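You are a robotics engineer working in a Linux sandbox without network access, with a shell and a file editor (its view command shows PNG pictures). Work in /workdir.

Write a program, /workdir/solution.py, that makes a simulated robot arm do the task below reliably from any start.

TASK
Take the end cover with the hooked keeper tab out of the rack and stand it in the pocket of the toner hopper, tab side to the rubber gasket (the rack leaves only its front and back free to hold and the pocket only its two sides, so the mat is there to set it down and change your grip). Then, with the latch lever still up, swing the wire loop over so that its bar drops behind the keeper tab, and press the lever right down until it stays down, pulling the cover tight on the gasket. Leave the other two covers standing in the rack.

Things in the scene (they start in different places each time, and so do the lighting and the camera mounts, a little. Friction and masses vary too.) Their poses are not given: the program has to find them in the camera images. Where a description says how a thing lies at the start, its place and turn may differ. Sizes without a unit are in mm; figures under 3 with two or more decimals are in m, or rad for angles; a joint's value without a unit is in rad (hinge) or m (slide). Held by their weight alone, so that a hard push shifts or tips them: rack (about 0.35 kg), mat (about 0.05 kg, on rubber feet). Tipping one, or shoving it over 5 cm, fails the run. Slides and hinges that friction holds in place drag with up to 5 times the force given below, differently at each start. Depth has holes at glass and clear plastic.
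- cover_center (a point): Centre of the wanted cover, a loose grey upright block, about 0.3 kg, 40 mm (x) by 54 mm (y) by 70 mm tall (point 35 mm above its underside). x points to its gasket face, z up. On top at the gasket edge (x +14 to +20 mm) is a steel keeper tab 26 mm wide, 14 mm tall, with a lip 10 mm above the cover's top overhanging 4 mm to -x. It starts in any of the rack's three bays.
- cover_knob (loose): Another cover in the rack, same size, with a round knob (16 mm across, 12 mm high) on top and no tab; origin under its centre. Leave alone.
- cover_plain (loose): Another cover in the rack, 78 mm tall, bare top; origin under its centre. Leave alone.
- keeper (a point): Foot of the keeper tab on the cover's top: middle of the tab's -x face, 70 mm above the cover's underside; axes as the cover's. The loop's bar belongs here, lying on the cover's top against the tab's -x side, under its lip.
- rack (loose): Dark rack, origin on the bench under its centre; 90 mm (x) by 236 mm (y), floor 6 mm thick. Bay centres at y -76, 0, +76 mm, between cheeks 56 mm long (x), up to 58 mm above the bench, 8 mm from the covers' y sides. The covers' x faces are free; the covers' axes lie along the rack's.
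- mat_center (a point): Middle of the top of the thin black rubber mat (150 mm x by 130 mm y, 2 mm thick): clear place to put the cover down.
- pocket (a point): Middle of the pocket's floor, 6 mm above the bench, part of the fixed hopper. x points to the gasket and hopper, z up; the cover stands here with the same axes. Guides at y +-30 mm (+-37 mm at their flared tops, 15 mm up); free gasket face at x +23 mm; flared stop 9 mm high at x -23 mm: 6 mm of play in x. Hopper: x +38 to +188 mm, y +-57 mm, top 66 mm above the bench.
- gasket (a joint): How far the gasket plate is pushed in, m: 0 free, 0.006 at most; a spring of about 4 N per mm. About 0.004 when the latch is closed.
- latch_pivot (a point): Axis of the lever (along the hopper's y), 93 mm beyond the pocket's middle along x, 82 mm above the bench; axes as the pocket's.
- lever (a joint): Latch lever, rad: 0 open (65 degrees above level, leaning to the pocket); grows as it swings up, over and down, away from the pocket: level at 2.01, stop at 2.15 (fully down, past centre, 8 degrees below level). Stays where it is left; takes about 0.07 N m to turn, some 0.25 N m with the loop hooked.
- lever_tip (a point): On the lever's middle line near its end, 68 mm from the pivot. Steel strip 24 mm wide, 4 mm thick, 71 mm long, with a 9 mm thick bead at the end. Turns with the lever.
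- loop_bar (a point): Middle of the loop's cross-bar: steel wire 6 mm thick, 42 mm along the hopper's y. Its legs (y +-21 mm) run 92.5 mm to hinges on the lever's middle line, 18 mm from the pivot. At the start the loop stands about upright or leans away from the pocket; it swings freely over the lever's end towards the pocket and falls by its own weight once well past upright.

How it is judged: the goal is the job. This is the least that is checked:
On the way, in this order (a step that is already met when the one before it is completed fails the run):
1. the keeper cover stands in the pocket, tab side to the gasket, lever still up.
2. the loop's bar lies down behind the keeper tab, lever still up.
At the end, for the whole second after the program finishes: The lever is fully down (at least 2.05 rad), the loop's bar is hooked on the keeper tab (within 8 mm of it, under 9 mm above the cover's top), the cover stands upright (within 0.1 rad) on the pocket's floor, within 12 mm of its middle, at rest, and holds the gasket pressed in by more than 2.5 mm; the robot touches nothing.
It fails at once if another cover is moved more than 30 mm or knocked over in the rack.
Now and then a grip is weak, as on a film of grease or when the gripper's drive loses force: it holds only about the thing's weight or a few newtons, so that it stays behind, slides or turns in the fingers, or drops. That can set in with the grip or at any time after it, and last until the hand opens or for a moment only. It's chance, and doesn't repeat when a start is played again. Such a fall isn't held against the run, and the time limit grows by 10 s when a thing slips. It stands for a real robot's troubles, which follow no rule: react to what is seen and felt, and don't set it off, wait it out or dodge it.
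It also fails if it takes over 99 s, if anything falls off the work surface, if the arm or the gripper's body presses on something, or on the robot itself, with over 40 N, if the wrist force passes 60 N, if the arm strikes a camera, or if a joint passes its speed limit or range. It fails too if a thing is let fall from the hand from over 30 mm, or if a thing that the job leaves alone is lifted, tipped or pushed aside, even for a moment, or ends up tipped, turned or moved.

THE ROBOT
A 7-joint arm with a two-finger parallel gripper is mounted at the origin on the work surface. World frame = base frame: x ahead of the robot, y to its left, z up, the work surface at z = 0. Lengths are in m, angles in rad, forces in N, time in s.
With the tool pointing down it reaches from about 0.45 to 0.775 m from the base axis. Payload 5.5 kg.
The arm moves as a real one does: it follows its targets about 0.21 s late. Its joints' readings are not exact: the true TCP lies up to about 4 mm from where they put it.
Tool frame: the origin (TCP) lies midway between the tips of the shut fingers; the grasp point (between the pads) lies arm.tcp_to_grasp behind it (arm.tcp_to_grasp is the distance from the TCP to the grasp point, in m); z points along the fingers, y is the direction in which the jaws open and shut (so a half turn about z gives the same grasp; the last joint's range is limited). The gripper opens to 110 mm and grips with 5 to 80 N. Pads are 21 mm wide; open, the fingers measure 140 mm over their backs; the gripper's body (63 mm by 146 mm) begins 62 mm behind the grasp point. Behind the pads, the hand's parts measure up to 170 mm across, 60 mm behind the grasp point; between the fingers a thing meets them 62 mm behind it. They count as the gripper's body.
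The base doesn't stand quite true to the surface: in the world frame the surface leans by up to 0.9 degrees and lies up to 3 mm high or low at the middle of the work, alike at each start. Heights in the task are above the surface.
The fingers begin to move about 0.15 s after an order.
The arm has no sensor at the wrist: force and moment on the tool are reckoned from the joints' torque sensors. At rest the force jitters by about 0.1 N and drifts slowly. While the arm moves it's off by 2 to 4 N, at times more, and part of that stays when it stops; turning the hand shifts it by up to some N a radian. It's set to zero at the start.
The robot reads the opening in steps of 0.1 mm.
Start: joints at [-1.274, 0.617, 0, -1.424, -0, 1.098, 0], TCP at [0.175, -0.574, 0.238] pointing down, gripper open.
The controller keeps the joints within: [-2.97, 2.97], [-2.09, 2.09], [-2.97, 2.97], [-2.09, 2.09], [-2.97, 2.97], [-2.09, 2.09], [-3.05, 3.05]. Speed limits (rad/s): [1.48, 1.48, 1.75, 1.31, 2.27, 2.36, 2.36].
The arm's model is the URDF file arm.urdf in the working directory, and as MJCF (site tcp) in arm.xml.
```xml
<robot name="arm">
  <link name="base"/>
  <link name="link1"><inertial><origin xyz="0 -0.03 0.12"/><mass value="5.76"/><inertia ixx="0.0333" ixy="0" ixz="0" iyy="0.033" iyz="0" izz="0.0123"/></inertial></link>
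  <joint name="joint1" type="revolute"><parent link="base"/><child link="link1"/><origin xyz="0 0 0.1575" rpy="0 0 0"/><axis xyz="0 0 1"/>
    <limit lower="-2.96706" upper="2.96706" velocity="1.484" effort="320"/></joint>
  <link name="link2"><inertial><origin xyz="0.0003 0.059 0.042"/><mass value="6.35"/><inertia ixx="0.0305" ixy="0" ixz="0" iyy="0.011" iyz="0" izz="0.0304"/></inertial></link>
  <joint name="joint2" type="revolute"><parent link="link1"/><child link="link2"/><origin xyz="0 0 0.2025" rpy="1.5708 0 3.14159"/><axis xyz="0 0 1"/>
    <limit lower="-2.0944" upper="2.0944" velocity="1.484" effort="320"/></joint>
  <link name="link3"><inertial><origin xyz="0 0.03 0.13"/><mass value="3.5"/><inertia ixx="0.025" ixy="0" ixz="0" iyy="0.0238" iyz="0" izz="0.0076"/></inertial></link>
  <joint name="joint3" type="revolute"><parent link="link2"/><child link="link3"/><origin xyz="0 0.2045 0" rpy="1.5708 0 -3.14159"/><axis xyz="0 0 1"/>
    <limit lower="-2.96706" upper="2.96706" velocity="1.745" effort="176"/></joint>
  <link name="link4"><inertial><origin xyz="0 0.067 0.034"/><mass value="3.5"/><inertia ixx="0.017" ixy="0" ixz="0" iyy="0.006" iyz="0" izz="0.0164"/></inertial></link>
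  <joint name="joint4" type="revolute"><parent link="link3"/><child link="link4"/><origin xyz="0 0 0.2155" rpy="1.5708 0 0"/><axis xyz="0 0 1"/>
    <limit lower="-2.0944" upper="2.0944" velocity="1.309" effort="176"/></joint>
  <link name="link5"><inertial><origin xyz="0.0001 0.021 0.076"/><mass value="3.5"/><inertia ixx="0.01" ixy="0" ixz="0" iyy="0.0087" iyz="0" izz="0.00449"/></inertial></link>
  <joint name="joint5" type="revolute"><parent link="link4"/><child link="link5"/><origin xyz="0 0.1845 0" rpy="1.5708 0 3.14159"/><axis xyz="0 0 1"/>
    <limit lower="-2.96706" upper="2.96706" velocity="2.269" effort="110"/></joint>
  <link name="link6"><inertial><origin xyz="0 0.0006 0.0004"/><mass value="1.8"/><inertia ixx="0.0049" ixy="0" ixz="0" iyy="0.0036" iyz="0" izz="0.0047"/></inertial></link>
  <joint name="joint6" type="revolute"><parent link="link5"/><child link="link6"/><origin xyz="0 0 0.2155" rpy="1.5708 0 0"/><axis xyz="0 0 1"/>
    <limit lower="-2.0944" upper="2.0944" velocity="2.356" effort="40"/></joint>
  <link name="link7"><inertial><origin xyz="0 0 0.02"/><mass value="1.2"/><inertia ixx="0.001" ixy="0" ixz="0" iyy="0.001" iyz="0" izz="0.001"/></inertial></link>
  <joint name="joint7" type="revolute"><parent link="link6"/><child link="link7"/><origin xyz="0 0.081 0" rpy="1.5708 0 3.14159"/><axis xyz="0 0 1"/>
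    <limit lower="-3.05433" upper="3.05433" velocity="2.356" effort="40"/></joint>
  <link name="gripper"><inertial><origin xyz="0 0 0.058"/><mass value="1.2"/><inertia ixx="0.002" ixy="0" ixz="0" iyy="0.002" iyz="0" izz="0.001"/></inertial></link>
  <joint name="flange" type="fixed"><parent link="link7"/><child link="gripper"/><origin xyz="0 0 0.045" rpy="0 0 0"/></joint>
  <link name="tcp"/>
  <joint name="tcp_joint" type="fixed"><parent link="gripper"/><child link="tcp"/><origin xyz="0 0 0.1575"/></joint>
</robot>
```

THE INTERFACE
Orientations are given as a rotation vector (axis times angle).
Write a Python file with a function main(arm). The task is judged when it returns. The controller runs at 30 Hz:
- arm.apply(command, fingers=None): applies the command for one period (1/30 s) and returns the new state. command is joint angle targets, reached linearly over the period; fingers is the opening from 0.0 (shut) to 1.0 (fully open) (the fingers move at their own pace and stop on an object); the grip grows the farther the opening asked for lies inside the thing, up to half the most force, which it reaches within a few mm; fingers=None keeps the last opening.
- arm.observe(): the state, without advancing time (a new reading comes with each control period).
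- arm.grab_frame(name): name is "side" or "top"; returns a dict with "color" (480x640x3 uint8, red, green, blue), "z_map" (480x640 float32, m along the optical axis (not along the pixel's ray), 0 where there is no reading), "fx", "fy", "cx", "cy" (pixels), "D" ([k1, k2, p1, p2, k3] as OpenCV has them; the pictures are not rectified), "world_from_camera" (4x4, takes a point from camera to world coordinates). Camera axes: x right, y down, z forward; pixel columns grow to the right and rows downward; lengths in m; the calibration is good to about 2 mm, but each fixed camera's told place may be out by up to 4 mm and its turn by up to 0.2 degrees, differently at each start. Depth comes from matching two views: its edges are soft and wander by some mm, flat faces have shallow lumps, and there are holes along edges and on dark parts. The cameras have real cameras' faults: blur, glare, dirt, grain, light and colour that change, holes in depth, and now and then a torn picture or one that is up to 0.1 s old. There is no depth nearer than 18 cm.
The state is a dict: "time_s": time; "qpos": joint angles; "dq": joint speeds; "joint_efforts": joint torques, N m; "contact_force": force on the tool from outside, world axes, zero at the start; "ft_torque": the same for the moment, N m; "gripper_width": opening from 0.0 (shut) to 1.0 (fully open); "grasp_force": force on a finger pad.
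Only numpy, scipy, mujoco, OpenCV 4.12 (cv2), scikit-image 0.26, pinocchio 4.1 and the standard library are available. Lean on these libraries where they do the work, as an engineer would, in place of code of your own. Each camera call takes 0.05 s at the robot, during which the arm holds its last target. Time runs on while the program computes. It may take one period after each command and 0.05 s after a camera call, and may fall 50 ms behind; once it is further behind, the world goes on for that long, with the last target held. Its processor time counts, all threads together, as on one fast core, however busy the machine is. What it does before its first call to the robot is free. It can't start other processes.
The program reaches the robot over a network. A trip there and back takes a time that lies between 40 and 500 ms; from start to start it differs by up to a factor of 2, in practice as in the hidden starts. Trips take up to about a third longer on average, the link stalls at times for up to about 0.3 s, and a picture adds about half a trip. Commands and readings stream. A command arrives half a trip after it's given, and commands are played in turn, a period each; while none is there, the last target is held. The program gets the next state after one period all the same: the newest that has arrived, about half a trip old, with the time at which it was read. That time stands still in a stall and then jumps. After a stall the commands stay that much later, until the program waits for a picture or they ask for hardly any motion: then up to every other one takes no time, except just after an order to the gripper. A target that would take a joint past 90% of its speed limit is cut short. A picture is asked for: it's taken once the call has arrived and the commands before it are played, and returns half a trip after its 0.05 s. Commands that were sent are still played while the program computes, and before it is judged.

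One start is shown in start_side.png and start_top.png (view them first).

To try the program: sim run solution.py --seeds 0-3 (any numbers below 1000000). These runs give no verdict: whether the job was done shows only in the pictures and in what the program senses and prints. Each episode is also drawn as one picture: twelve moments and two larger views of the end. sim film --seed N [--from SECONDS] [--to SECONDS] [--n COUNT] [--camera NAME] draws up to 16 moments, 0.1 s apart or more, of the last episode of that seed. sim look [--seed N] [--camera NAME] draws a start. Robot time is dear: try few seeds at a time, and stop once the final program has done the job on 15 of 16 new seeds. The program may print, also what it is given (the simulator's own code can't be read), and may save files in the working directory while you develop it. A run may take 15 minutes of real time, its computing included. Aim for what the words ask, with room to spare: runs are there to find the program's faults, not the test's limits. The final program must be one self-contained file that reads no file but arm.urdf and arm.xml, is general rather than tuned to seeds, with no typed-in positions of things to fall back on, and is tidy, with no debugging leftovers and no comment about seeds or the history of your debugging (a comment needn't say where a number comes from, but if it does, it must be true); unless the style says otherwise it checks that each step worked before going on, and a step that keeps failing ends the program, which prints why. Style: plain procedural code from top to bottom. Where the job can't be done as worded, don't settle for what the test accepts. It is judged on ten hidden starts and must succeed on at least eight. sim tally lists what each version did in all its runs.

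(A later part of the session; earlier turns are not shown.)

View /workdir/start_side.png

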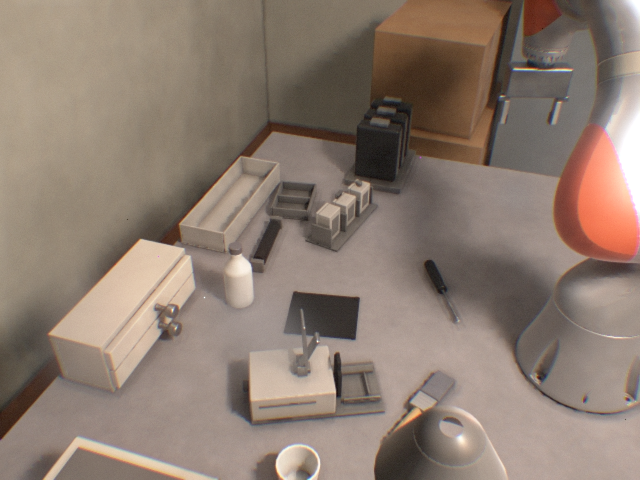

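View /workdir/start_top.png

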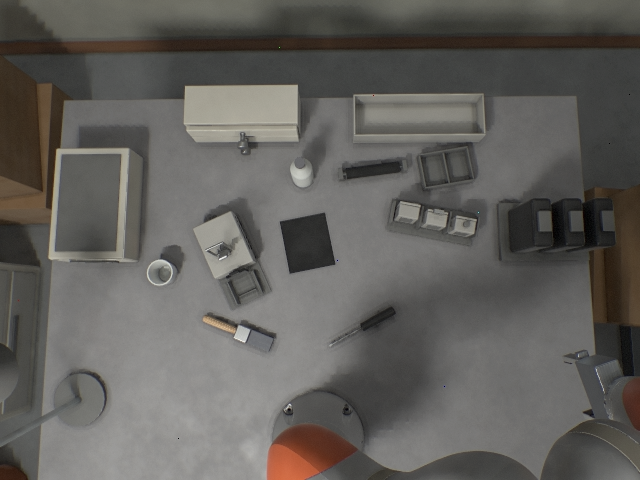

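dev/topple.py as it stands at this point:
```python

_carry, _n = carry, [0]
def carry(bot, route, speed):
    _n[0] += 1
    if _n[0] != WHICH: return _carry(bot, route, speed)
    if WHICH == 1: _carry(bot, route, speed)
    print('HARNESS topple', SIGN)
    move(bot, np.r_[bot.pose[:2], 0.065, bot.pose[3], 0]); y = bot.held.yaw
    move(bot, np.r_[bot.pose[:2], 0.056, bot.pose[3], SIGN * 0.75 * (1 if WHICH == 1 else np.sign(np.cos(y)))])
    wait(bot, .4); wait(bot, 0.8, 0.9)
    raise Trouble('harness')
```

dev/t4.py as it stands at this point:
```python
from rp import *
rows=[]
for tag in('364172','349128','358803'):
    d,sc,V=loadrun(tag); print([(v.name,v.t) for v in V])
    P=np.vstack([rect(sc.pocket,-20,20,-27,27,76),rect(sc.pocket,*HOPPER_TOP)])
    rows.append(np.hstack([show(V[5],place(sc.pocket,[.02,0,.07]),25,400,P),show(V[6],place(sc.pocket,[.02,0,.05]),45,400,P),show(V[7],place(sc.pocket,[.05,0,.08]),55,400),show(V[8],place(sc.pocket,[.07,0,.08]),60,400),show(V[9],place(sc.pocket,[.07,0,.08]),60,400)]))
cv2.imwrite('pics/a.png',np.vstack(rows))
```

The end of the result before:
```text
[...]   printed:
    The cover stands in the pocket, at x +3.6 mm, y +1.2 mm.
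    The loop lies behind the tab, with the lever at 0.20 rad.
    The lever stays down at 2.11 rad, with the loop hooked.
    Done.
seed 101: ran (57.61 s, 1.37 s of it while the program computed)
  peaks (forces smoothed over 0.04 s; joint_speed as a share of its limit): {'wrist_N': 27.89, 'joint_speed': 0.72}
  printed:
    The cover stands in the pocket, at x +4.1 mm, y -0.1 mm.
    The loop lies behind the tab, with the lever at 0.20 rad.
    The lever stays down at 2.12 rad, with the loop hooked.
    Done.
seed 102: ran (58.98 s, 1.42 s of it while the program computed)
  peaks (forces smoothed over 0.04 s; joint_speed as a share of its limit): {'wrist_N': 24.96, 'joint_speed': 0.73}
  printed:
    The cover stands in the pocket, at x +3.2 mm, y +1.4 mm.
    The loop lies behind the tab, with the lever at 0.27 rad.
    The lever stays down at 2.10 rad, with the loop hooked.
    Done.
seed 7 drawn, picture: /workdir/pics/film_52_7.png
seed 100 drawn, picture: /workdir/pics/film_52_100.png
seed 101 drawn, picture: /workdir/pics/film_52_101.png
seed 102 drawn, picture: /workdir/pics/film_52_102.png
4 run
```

```bash
cd /workdir; (cat solution.py; echo "WHICH,SIGN=1,-1"; cat dev/topple.py) > dev/x1.py; sed -i 's/0.065, bot.pose\[3\], 0\]/0.08, bot.pose[3], 0]/; s/0.056, bot.pose\[3\], SIGN/0.066, bot.pose[3], SIGN/' dev/x1.py
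mk(){ (cat solution.py; echo "WHICH,DELAY,FORCE,DUR=$2"; cat dev/weak.py) > dev/x$1.py; }
mk 6 2,38,-10,999
cat > dev/stay.py <<'E'

_carry, _n = carry, [0]
def carry(bot, route, speed):
    _n[0] += 1
    if _n[0] == 1:
        wait(bot, .4); print('HARNESS stays behind'); wait(bot, .4, (bot.held.width - 0.2 * MM + (bot.state['grasp_force'] - 0.7) / 36 * MM) / STROKE)
    _carry(bot, route, speed)
E
cat solution.py dev/stay.py > dev/x2.py
sim run dev/x1.py --seeds 29; sim run dev/x2.py --seeds 30; sim run dev/x6.py --seeds 31
```

```text
seed 29: ran (71.21 s, 1.63 s of it while the program computed)
  peaks (forces smoothed over 0.04 s; joint_speed as a share of its limit): {'wrist_N': 25.21, 'joint_speed': 0.72}
  printed:
    HARNESS topple -1
    Trying again: harness.
    The cover has toppled; standing it up on the mat.
    The cover stands in the pocket, at x +2.9 mm, y +0.6 mm.
    The loop lies behind the tab, with the lever at 0.06 rad.
    The lever stays down at 2.12 rad, with the loop hooked.
    Done.
seed 29 drawn, picture: /workdir/pics/film_53_29.png
1 run
seed 30: ran (64.33 s, 1.68 s of it while the program computed)
  peaks (forces smoothed over 0.04 s; joint_speed as a share of its limit): {'wrist_N': 25.97, 'joint_speed': 0.73}
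  printed:
    HARNESS stays behind
    Trying again: the cover slipped out of the fingers.
    The cover stands in the pocket, at x +3.0 mm, y +0.7 mm.
    The loop lies behind the tab, with the lever at 0.25 rad.
    The lever stays down at 2.11 rad, with the loop hooked.
    Done.
seed 30 drawn, picture: /workdir/pics/film_54_30.png
1 run
seed 31: ran (84.18 s, 1.68 s of it while the program computed)
  peaks (forces smoothed over 0.04 s; joint_speed as a share of its limit): {'wrist_N': 26.27, 'joint_speed': 0.74}
  printed:
    HARNESS weak 27.4333 [0.46  0.231 0.105 3.557 0.   ]
    Trying again: the cover slipped out of the fingers.
    The cover has toppled; standing it up on the mat.
    The cover stands in the pocket, at x +3.2 mm, y +2.7 mm.
    The loop lies behind the tab, with the lever at 0.12 rad.
    The lever stays down at 2.14 rad, with the loop hooked.
    Done.
seed 31 drawn, picture: /workdir/pics/film_55_31.png
1 run
```

```bash
cd /workdir; md5sum solution.py; sim run solution.py --seeds 103-106 | grep -v drawn; sim run solution.py --seeds 107-110 | grep -v drawn
```

```text
33e95971263c5bc6ac5b05d2edb1b04b  solution.py
seed 103: ran (57.53 s, 1.39 s of it while the program computed)
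  peaks (forces smoothed over 0.04 s; joint_speed as a share of its limit): {'wrist_N': 24.94, 'joint_speed': 0.71}
  printed:
    The cover stands in the pocket, at x +2.0 mm, y +2.2 mm.
    The loop lies behind the tab, with the lever at 0.19 rad.
    The lever stays down at 2.13 rad, with the loop hooked.
    Done.
seed 104: ran (57.54 s, 1.4 s of it while the program computed)
  peaks (forces smoothed over 0.04 s; joint_speed as a share of its limit): {'wrist_N': 29.45, 'joint_speed': 0.74}
  printed:
    The cover stands in the pocket, at x +2.6 mm, y +1.3 mm.
    The loop lies behind the tab, with the lever at 0.07 rad.
    The lever stays down at 2.13 rad, with the loop hooked.
    Done.
seed 105: ran (55.73 s, 1.51 s of it while the program computed)
  peaks (forces smoothed over 0.04 s; joint_speed as a share of its limit): {'wrist_N': 27.29, 'joint_speed': 0.73}
  printed:
    The cover stands in the pocket, at x +3.6 mm, y +2.1 mm.
    The loop lies behind the tab, with the lever at 0.14 rad.
    The lever stays down at 2.14 rad, with the loop hooked.
    Done.
seed 106: ran (56.67 s, 1.52 s of it while the program computed)
  peaks (forces smoothed over 0.04 s; joint_speed as a share of its limit): {'wrist_N': 26.6, 'joint_speed': 0.71}
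  printed:
    The cover stands in the pocket, at x +4.9 mm, y +1.3 mm.
    The loop lies behind the tab, with the lever at 0.15 rad.
    The lever stays down at 2.11 rad, with the loop hooked.
    Done.
4 run
seed 107: ran (56.76 s, 1.4 s of it while the program computed)
  peaks (forces smoothed over 0.04 s; joint_speed as a share of its limit): {'wrist_N': 24.22, 'joint_speed': 0.71}
  printed:
    The cover stands in the pocket, at x +3.6 mm, y +1.3 mm.
    The loop lies behind the tab, with the lever at 0.15 rad.
    The lever stays down at 2.14 rad, with the loop hooked.
    Done.
seed 108: ran (56.41 s, 1.5 s of it while the program computed)
  peaks (forces smoothed over 0.04 s; joint_speed as a share of its limit): {'wrist_N': 25.64, 'joint_speed': 0.72}
  printed:
    The cover stands in the pocket, at x +1.1 mm, y +1.7 mm.
    The loop lies behind the tab, with the lever at 0.23 rad.
    The lever stays down at 2.10 rad, with the loop hooked.
    Done.
seed 109: ran (55.35 s, 1.51 s of it while the program computed)
  peaks (forces smoothed over 0.04 s; joint_speed as a share of its limit): {'wrist_N': 25.08, 'joint_speed': 0.74}
  printed:
    The cover stands in the pocket, at x +3.0 mm, y +0.8 mm.
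    The loop lies behind the tab, with the lever at 0.14 rad.
    The lever stays down at 2.13 rad, with the loop hooked.
    Done.
seed 110: ran (57.05 s, 1.43 s of it while the program computed)
  peaks (forces smoothed over 0.04 s; joint_speed as a share of its limit): {'wrist_N': 27.09, 'joint_speed': 0.72}
  printed:
    The cover stands in the pocket, at x +4.4 mm, y -0.3 mm.
    The loop lies behind the tab, with the lever at 0.22 rad.
    The lever stays down at 2.12 rad, with the loop hooked.
    Done.
4 run
```

```bash
cd /workdir; sim run solution.py --seeds 111-115 | grep -v drawn; python - <<'E'
import glob,cv2,numpy as np
ims=[]
for s in range(100,116):
    im=cv2.imread(sorted(glob.glob(f'pics/film_*_{s}.png'))[-1]); h=im.shape[0]
    c=im[h-450+130:h,600+130:600+450]; c=cv2.resize(c,None,fx=1.5,fy=1.5,interpolation=cv2.INTER_CUBIC); cv2.putText(c,str(s),(5,25),0,.8,(0,255,255),2); ims.append(c)
cv2.imwrite('pics/a.png',np.vstack([np.hstack(ims[k:k+4]) for k in range(0,16,4)]))
E
```

View /workdir/pics/a.png

```text
seed 111: ran (65.23 s, 1.66 s of it while the program computed)
  peaks (forces smoothed over 0.04 s; joint_speed as a share of its limit): {'wrist_N': 32.13, 'joint_speed': 0.74}
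  printed:
    Trying again: no sound grip: 7 N at 40 mm.
    The cover stands in the pocket, at x +1.3 mm, y +1.7 mm.
    The loop lies behind the tab, with the lever at 0.25 rad.
    The lever stays down at 2.08 rad, with the loop hooked.
    Done.
seed 112: ran (55.93 s, 1.44 s of it while the program computed)
  peaks (forces smoothed over 0.04 s; joint_speed as a share of its limit): {'wrist_N': 24.43, 'joint_speed': 0.73}
  printed:
    The cover stands in the pocket, at x +3.0 mm, y +2.3 mm.
    The loop lies behind the tab, with the lever at 0.11 rad.
    The lever stays down at 2.12 rad, with the loop hooked.
    Done.
seed 113: ran (57.13 s, 1.47 s of it while the program computed)
  peaks (forces smoothed over 0.04 s; joint_speed as a share of its limit): {'wrist_N': 29.4, 'joint_speed': 0.74}
  printed:
    The cover stands in the pocket, at x +3.2 mm, y +2.0 mm.
    The loop lies behind the tab, with the lever at 0.09 rad.
    The lever stays down at 2.08 rad, with the loop hooked.
    Done.
seed 114: ran (57.46 s, 1.43 s of it while the program computed)
  peaks (forces smoothed over 0.04 s; joint_speed as a share of its limit): {'wrist_N': 22.31, 'joint_speed': 0.73}
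  printed:
    The cover stands in the pocket, at x +1.7 mm, y +0.8 mm.
    The loop lies behind the tab, with the lever at 0.13 rad.
    The lever stays down at 2.14 rad, with the loop hooked.
    Done.
seed 115: ran (56.6 s, 1.4 s of it while the program computed)
  peaks (forces smoothed over 0.04 s; joint_speed as a share of its limit): {'wrist_N': 26.85, 'joint_speed': 0.73}
  printed:
    The cover stands in the pocket, at x +2.9 mm, y +1.1 mm.
    The loop lies behind the tab, with the lever at 0.19 rad.
    The lever stays down at 2.13 rad, with the loop hooked.
    Done.
5 run
```

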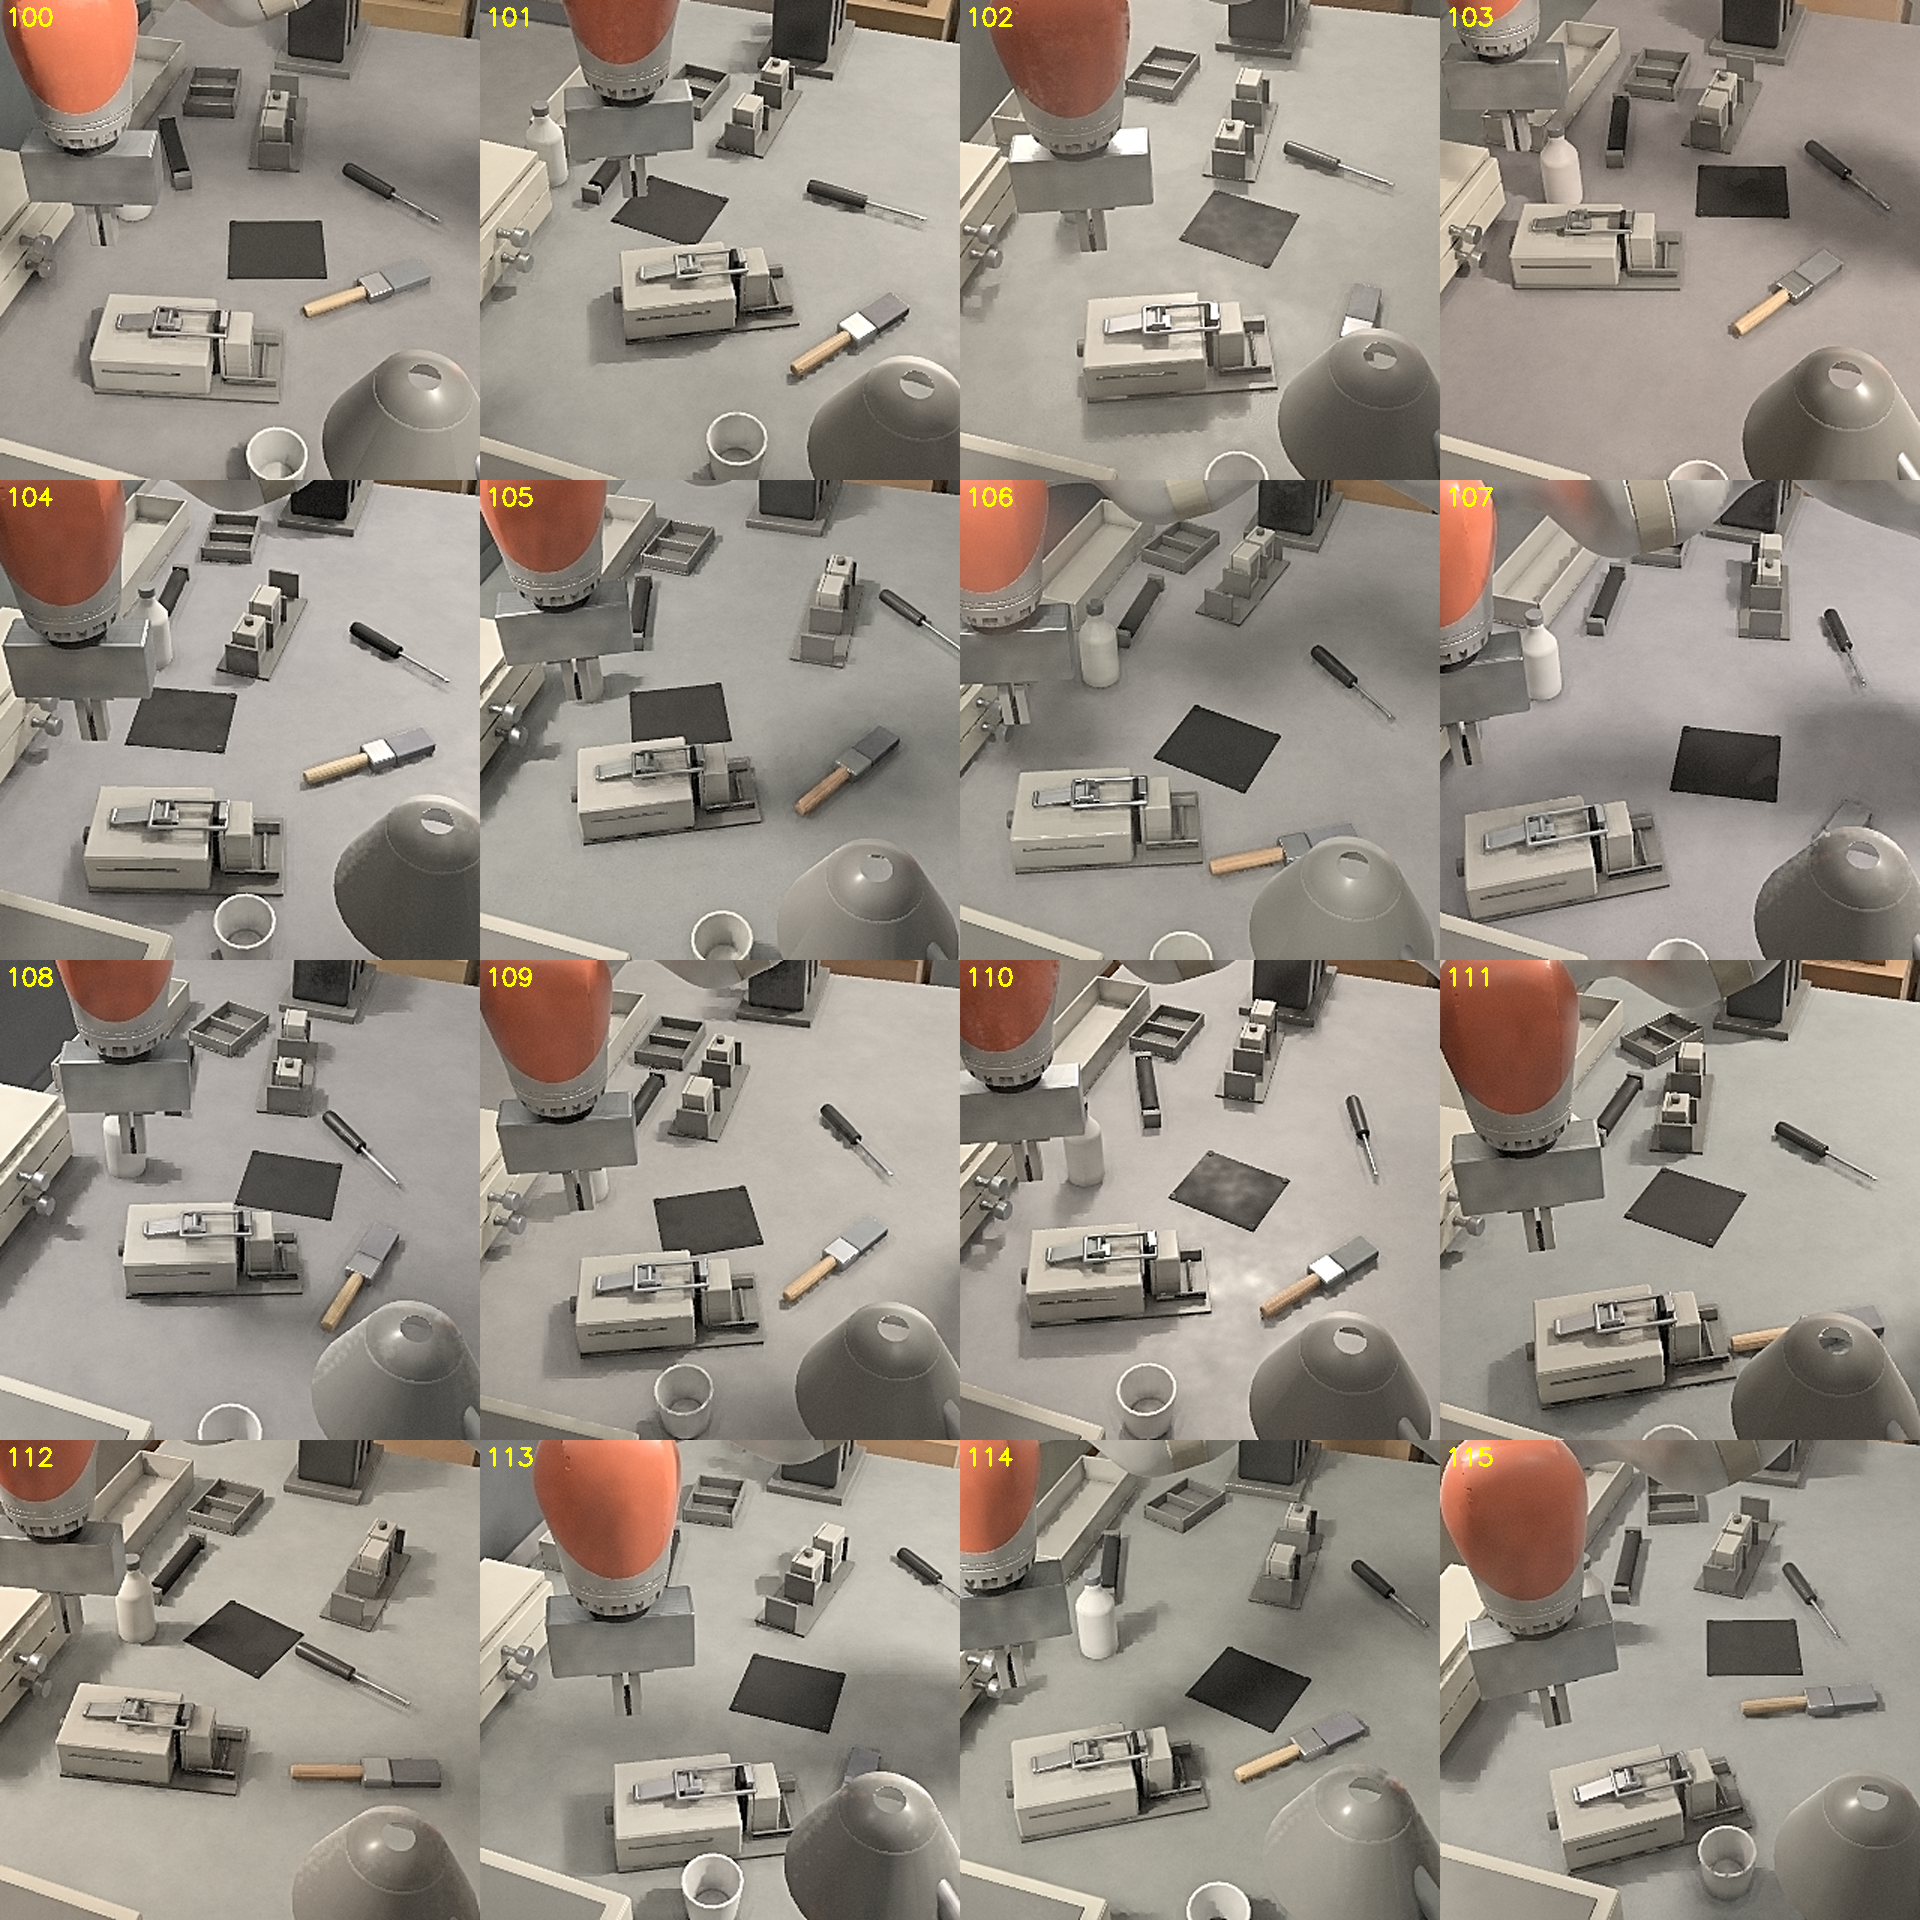

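```bash
cd /workdir; md5sum solution.py; grep -n -i -e dbg -e seed -e notes -e pickle solution.py; tail -52 solution.py; rm -rf data __pycache__; sim tally | tail -40
```

```text
33e95971263c5bc6ac5b05d2edb1b04b  solution.py
def hook_loop(bot, scene):
    """Swing the loop over until it is seen lying on the cover. Returns the lever's angle."""
    for attempt in range(4):
        lever, lean = read_latch(bot, scene, furthest=0.8)
        if lever > 0.55:
            raise GiveUp('the lever is not up, so the loop cannot reach behind the tab')
        if lean < -1.7:
            print(f'The loop lies behind the tab, with the lever at {lever:.2f} rad.')
            return lever
        if attempt < 3:
            try:
                swing_loop(bot, scene, lever, lean)
            except Trouble as trouble:
                print(f'Trying again: {trouble}.')
            move_z(bot, TRAVEL_Z)
    raise GiveUp('the loop does not drop behind the tab')


def latch(bot, scene, lever):
    """Close the lever until it is seen to stay down, and check that the loop has stayed hooked."""
    for _ in range(3):
        try:
            close_lever(bot, scene, lever)
        except Trouble as trouble:
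            print(f'Trying again: {trouble}.')
        move_z(bot, TRAVEL_Z)
        lever, lean = read_latch(bot, scene)
        if lever > LEVER_STOP - 0.08:
            # A hooked loop now lies level; one that has ridden up on the tab slopes upwards.
            if lean > -1.52:
                raise GiveUp('the lever is down but the loop has come off the tab')
            print(f'The lever stays down at {lever:.2f} rad, with the loop hooked.')
            return
    raise GiveUp('the lever does not stay down')


# ---------------------------------------------------------------- the job

def main(arm):
    state = arm.observe()
    bot = SimpleNamespace(arm=arm, state=state, q=np.array(state['qpos']), held=None)
    try:
        scene, cover = survey(bot)
        point, axes = forward(bot, bot.q)
        bot.pose = np.r_[point, hand_yaw(np.arctan2(axes[1, 0], axes[0, 0]), point), 0]
        calibrate(bot, scene)
        seat_cover(bot, scene, cover)
        lever = hook_loop(bot, scene)
        latch(bot, scene, lever)
        print('Done.')
    except (GiveUp, Trouble) as reason:
        print(f'Stopped: {reason}.')
versions 1-14: 33 runs
version 15, dev/x4.py: 1 runs, on seeds 19; peak wrist force 26 N, highest fall 1 mm, largest shift of a thing to be left alone 4 mm
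version 16, dev/x5.py: 1 runs, on seeds 17; peak wrist force 6 N, highest fall 37 mm, largest shift of a thing to be left alone 2 mm
version 17, dev/x6.py: 1 runs, on seeds 18; peak wrist force 23 N, highest fall 29 mm, largest shift of a thing to be left alone 62 mm
version 18, dev/x7.py: 1 runs, on seeds 20; peak wrist force 24 N, highest fall 0 mm, largest shift of a thing to be left alone 2 mm
version 19, dev/x4.py: 1 runs, on seeds 19; peak wrist force 24 N, highest fall 28 mm, largest shift of a thing to be left alone 0 mm
version 20, dev/x5.py: 1 runs, on seeds 17; peak wrist force 26 N, highest fall 0 mm, largest shift of a thing to be left alone 2 mm
version 21, dev/x6.py: 1 runs, on seeds 18; peak wrist force 8 N, highest fall 16 mm, largest shift of a thing to be left alone 57 mm
version 22, dev/x.py: 8 runs, on seeds 21-28; peak wrist force 32 N, highest fall 0 mm, largest shift of a thing to be left alone 5 mm
version 23, solution.py as it stands: 17 runs, on seeds 7,100-115; peak wrist force 32 N, highest fall 0 mm, largest shift of a thing to be left alone 4 mm
version 24, dev/x1.py: 1 runs, on seeds 29; peak wrist force 25 N, highest fall 0 mm, largest shift of a thing to be left alone 4 mm
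version 25, dev/x2.py: 1 runs, on seeds 30; peak wrist force 26 N, highest fall 0 mm, largest shift of a thing to be left alone 3 mm
version 26, dev/x6.py: 1 runs, on seeds 31; peak wrist force 26 N, highest fall 20 mm, largest shift of a thing to be left alone 7 mm
```

```bash
cd /workdir; sim tally solution.py; cat > dev/shift.py <<'E'

_survey, _S = survey, {}
def survey(bot):
    _S['bot'] = bot; _S['before'] = capture(bot.arm, 'top', 5)
    _S['scene'], c = _survey(bot)
    return _S['scene'], c
_main = main
def main(arm):
    _main(arm)
    bot, scene = _S['bot'], _S['scene']
    park(bot, scene.pocket, 2.5); wait(bot, .5)
    a, b = _S['before'], capture(arm, 'top', 5)
    a.mount = b.mount = bot.mounts['top']
    m = find_mat(a, height_map(a))
    def neg(v): return SimpleNamespace(**{**vars(v), 'grey': 255 - v.grey})
    f = [fit_outline(neg(v), m, (-75, 75, -65, 65, 2)) for v in (a, b)]
    print('mat moved', ((f[1] - f[0]) * 1000).round(1))
    for y in BAYS:
        g = np.r_[place(scene.rack, [0, y * MM]), scene.rack[2]]
        f = [fit_outline(v, g, (-20, 20, -27, 27, 78)) for v in (a, b)]
        print('bay', y, ((f[1] - f[0]) * 1000).round(1))
    n = [np.log(v.grey + 10) - cv2.GaussianBlur(np.log(v.grey + 10), (0, 0), 25) for v in (a, b)]
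    cv2.imwrite('/workdir/pics/diff.png', cv2.resize(np.clip(128 + 300 * (n[1] - n[0]), 0, 255).astype(np.uint8)[80:380, 100:540], None, fx=3, fy=3))
E
cat solution.py dev/shift.py > dev/x8.py; sim run dev/x8.py --seeds 29; sim tally | tail -1
```

View /workdir/pics/diff.png

```text
versions 1-14: 33 runs
version 15, dev/x4.py: 1 runs, on seeds 19; peak wrist force 26 N, highest fall 1 mm, largest shift of a thing to be left alone 4 mm
version 16, dev/x5.py: 1 runs, on seeds 17; peak wrist force 6 N, highest fall 37 mm, largest shift of a thing to be left alone 2 mm
version 17, dev/x6.py: 1 runs, on seeds 18; peak wrist force 23 N, highest fall 29 mm, largest shift of a thing to be left alone 62 mm
version 18, dev/x7.py: 1 runs, on seeds 20; peak wrist force 24 N, highest fall 0 mm, largest shift of a thing to be left alone 2 mm
version 19, dev/x4.py: 1 runs, on seeds 19; peak wrist force 24 N, highest fall 28 mm, largest shift of a thing to be left alone 0 mm
version 20, dev/x5.py: 1 runs, on seeds 17; peak wrist force 26 N, highest fall 0 mm, largest shift of a thing to be left alone 2 mm
version 21, dev/x6.py: 1 runs, on seeds 18; peak wrist force 8 N, highest fall 16 mm, largest shift of a thing to be left alone 57 mm
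version 22, dev/x.py: 8 runs, on seeds 21-28; peak wrist force 32 N, highest fall 0 mm, largest shift of a thing to be left alone 5 mm
version 23, solution.py as it stands: 17 runs, on seeds 7,100-115; peak wrist force 32 N, highest fall 0 mm, largest shift of a thing to be left alone 4 mm
version 24, dev/x1.py: 1 runs, on seeds 29; peak wrist force 25 N, highest fall 0 mm, largest shift of a thing to be left alone 4 mm
version 25, dev/x2.py: 1 runs, on seeds 30; peak wrist force 26 N, highest fall 0 mm, largest shift of a thing to be left alone 3 mm
version 26, dev/x6.py: 1 runs, on seeds 31; peak wrist force 26 N, highest fall 20 mm, largest shift of a thing to be left alone 7 mm
seed 29: ran (59.53 s, 1.88 s of it while the program computed)
  peaks (forces smoothed over 0.04 s; joint_speed as a share of its limit): {'wrist_N': 26.81, 'joint_speed': 0.72}
  printed:
    The cover stands in the pocket, at x +2.8 mm, y +0.1 mm.
    The loop lies behind the tab, with the lever at 0.04 rad.
    The lever stays down at 2.12 rad, with the loop hooked.
    Done.
    mat moved [-0.8  1.2  6.2]
    bay -76 [-0.1 -0.   2.2]
    bay 0 [ -7.2  -8.3 -45.2]
    bay 76 [ 0.  -0.   2.7]
seed 29 drawn, picture: /workdir/pics/film_69_29.png
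1 run
version 27, dev/x8.py: 1 runs, on seeds 29; peak wrist force 27 N, highest fall 0 mm, largest shift of a thing to be left alone 2 mm
```

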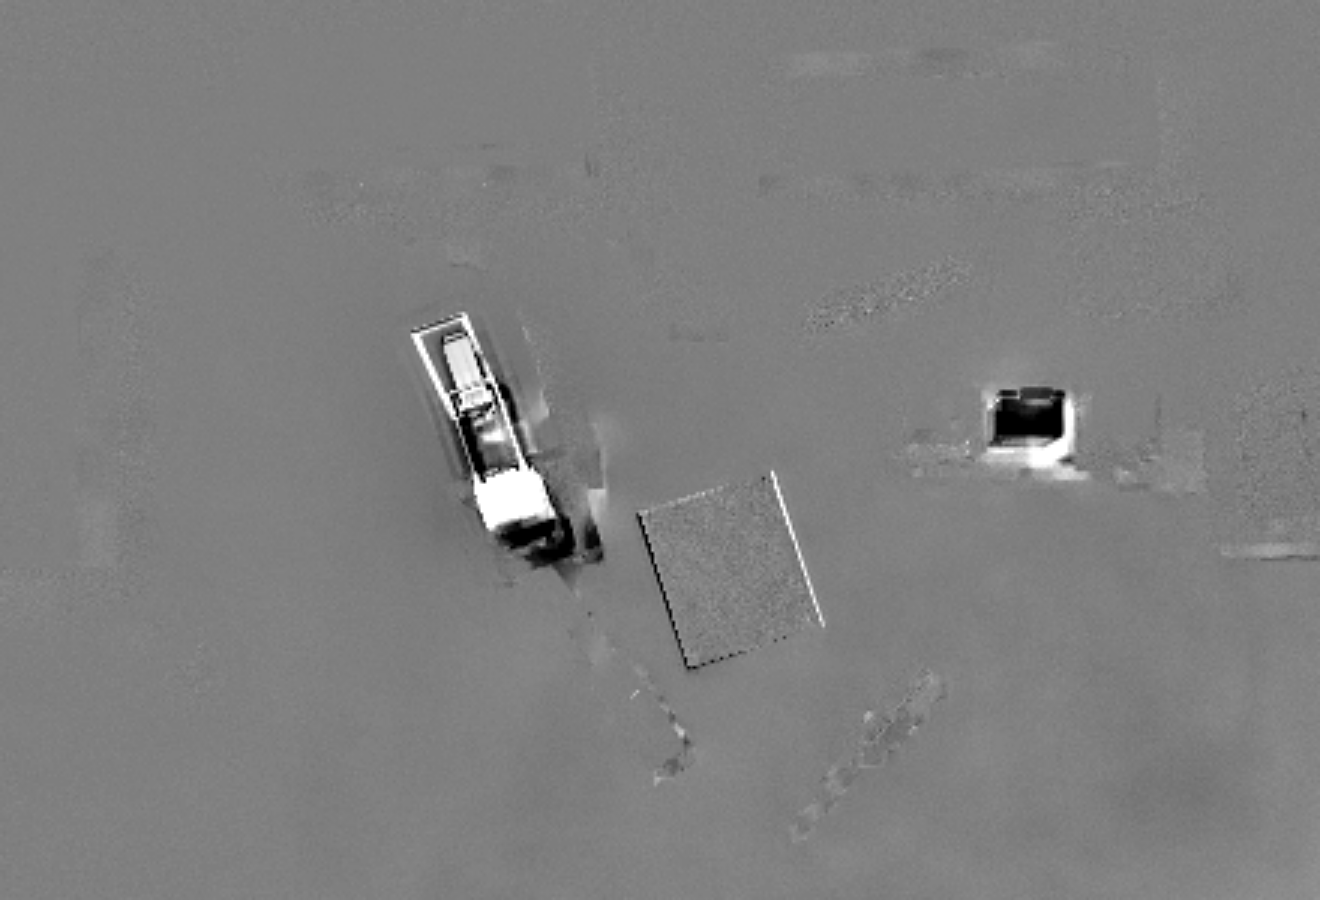

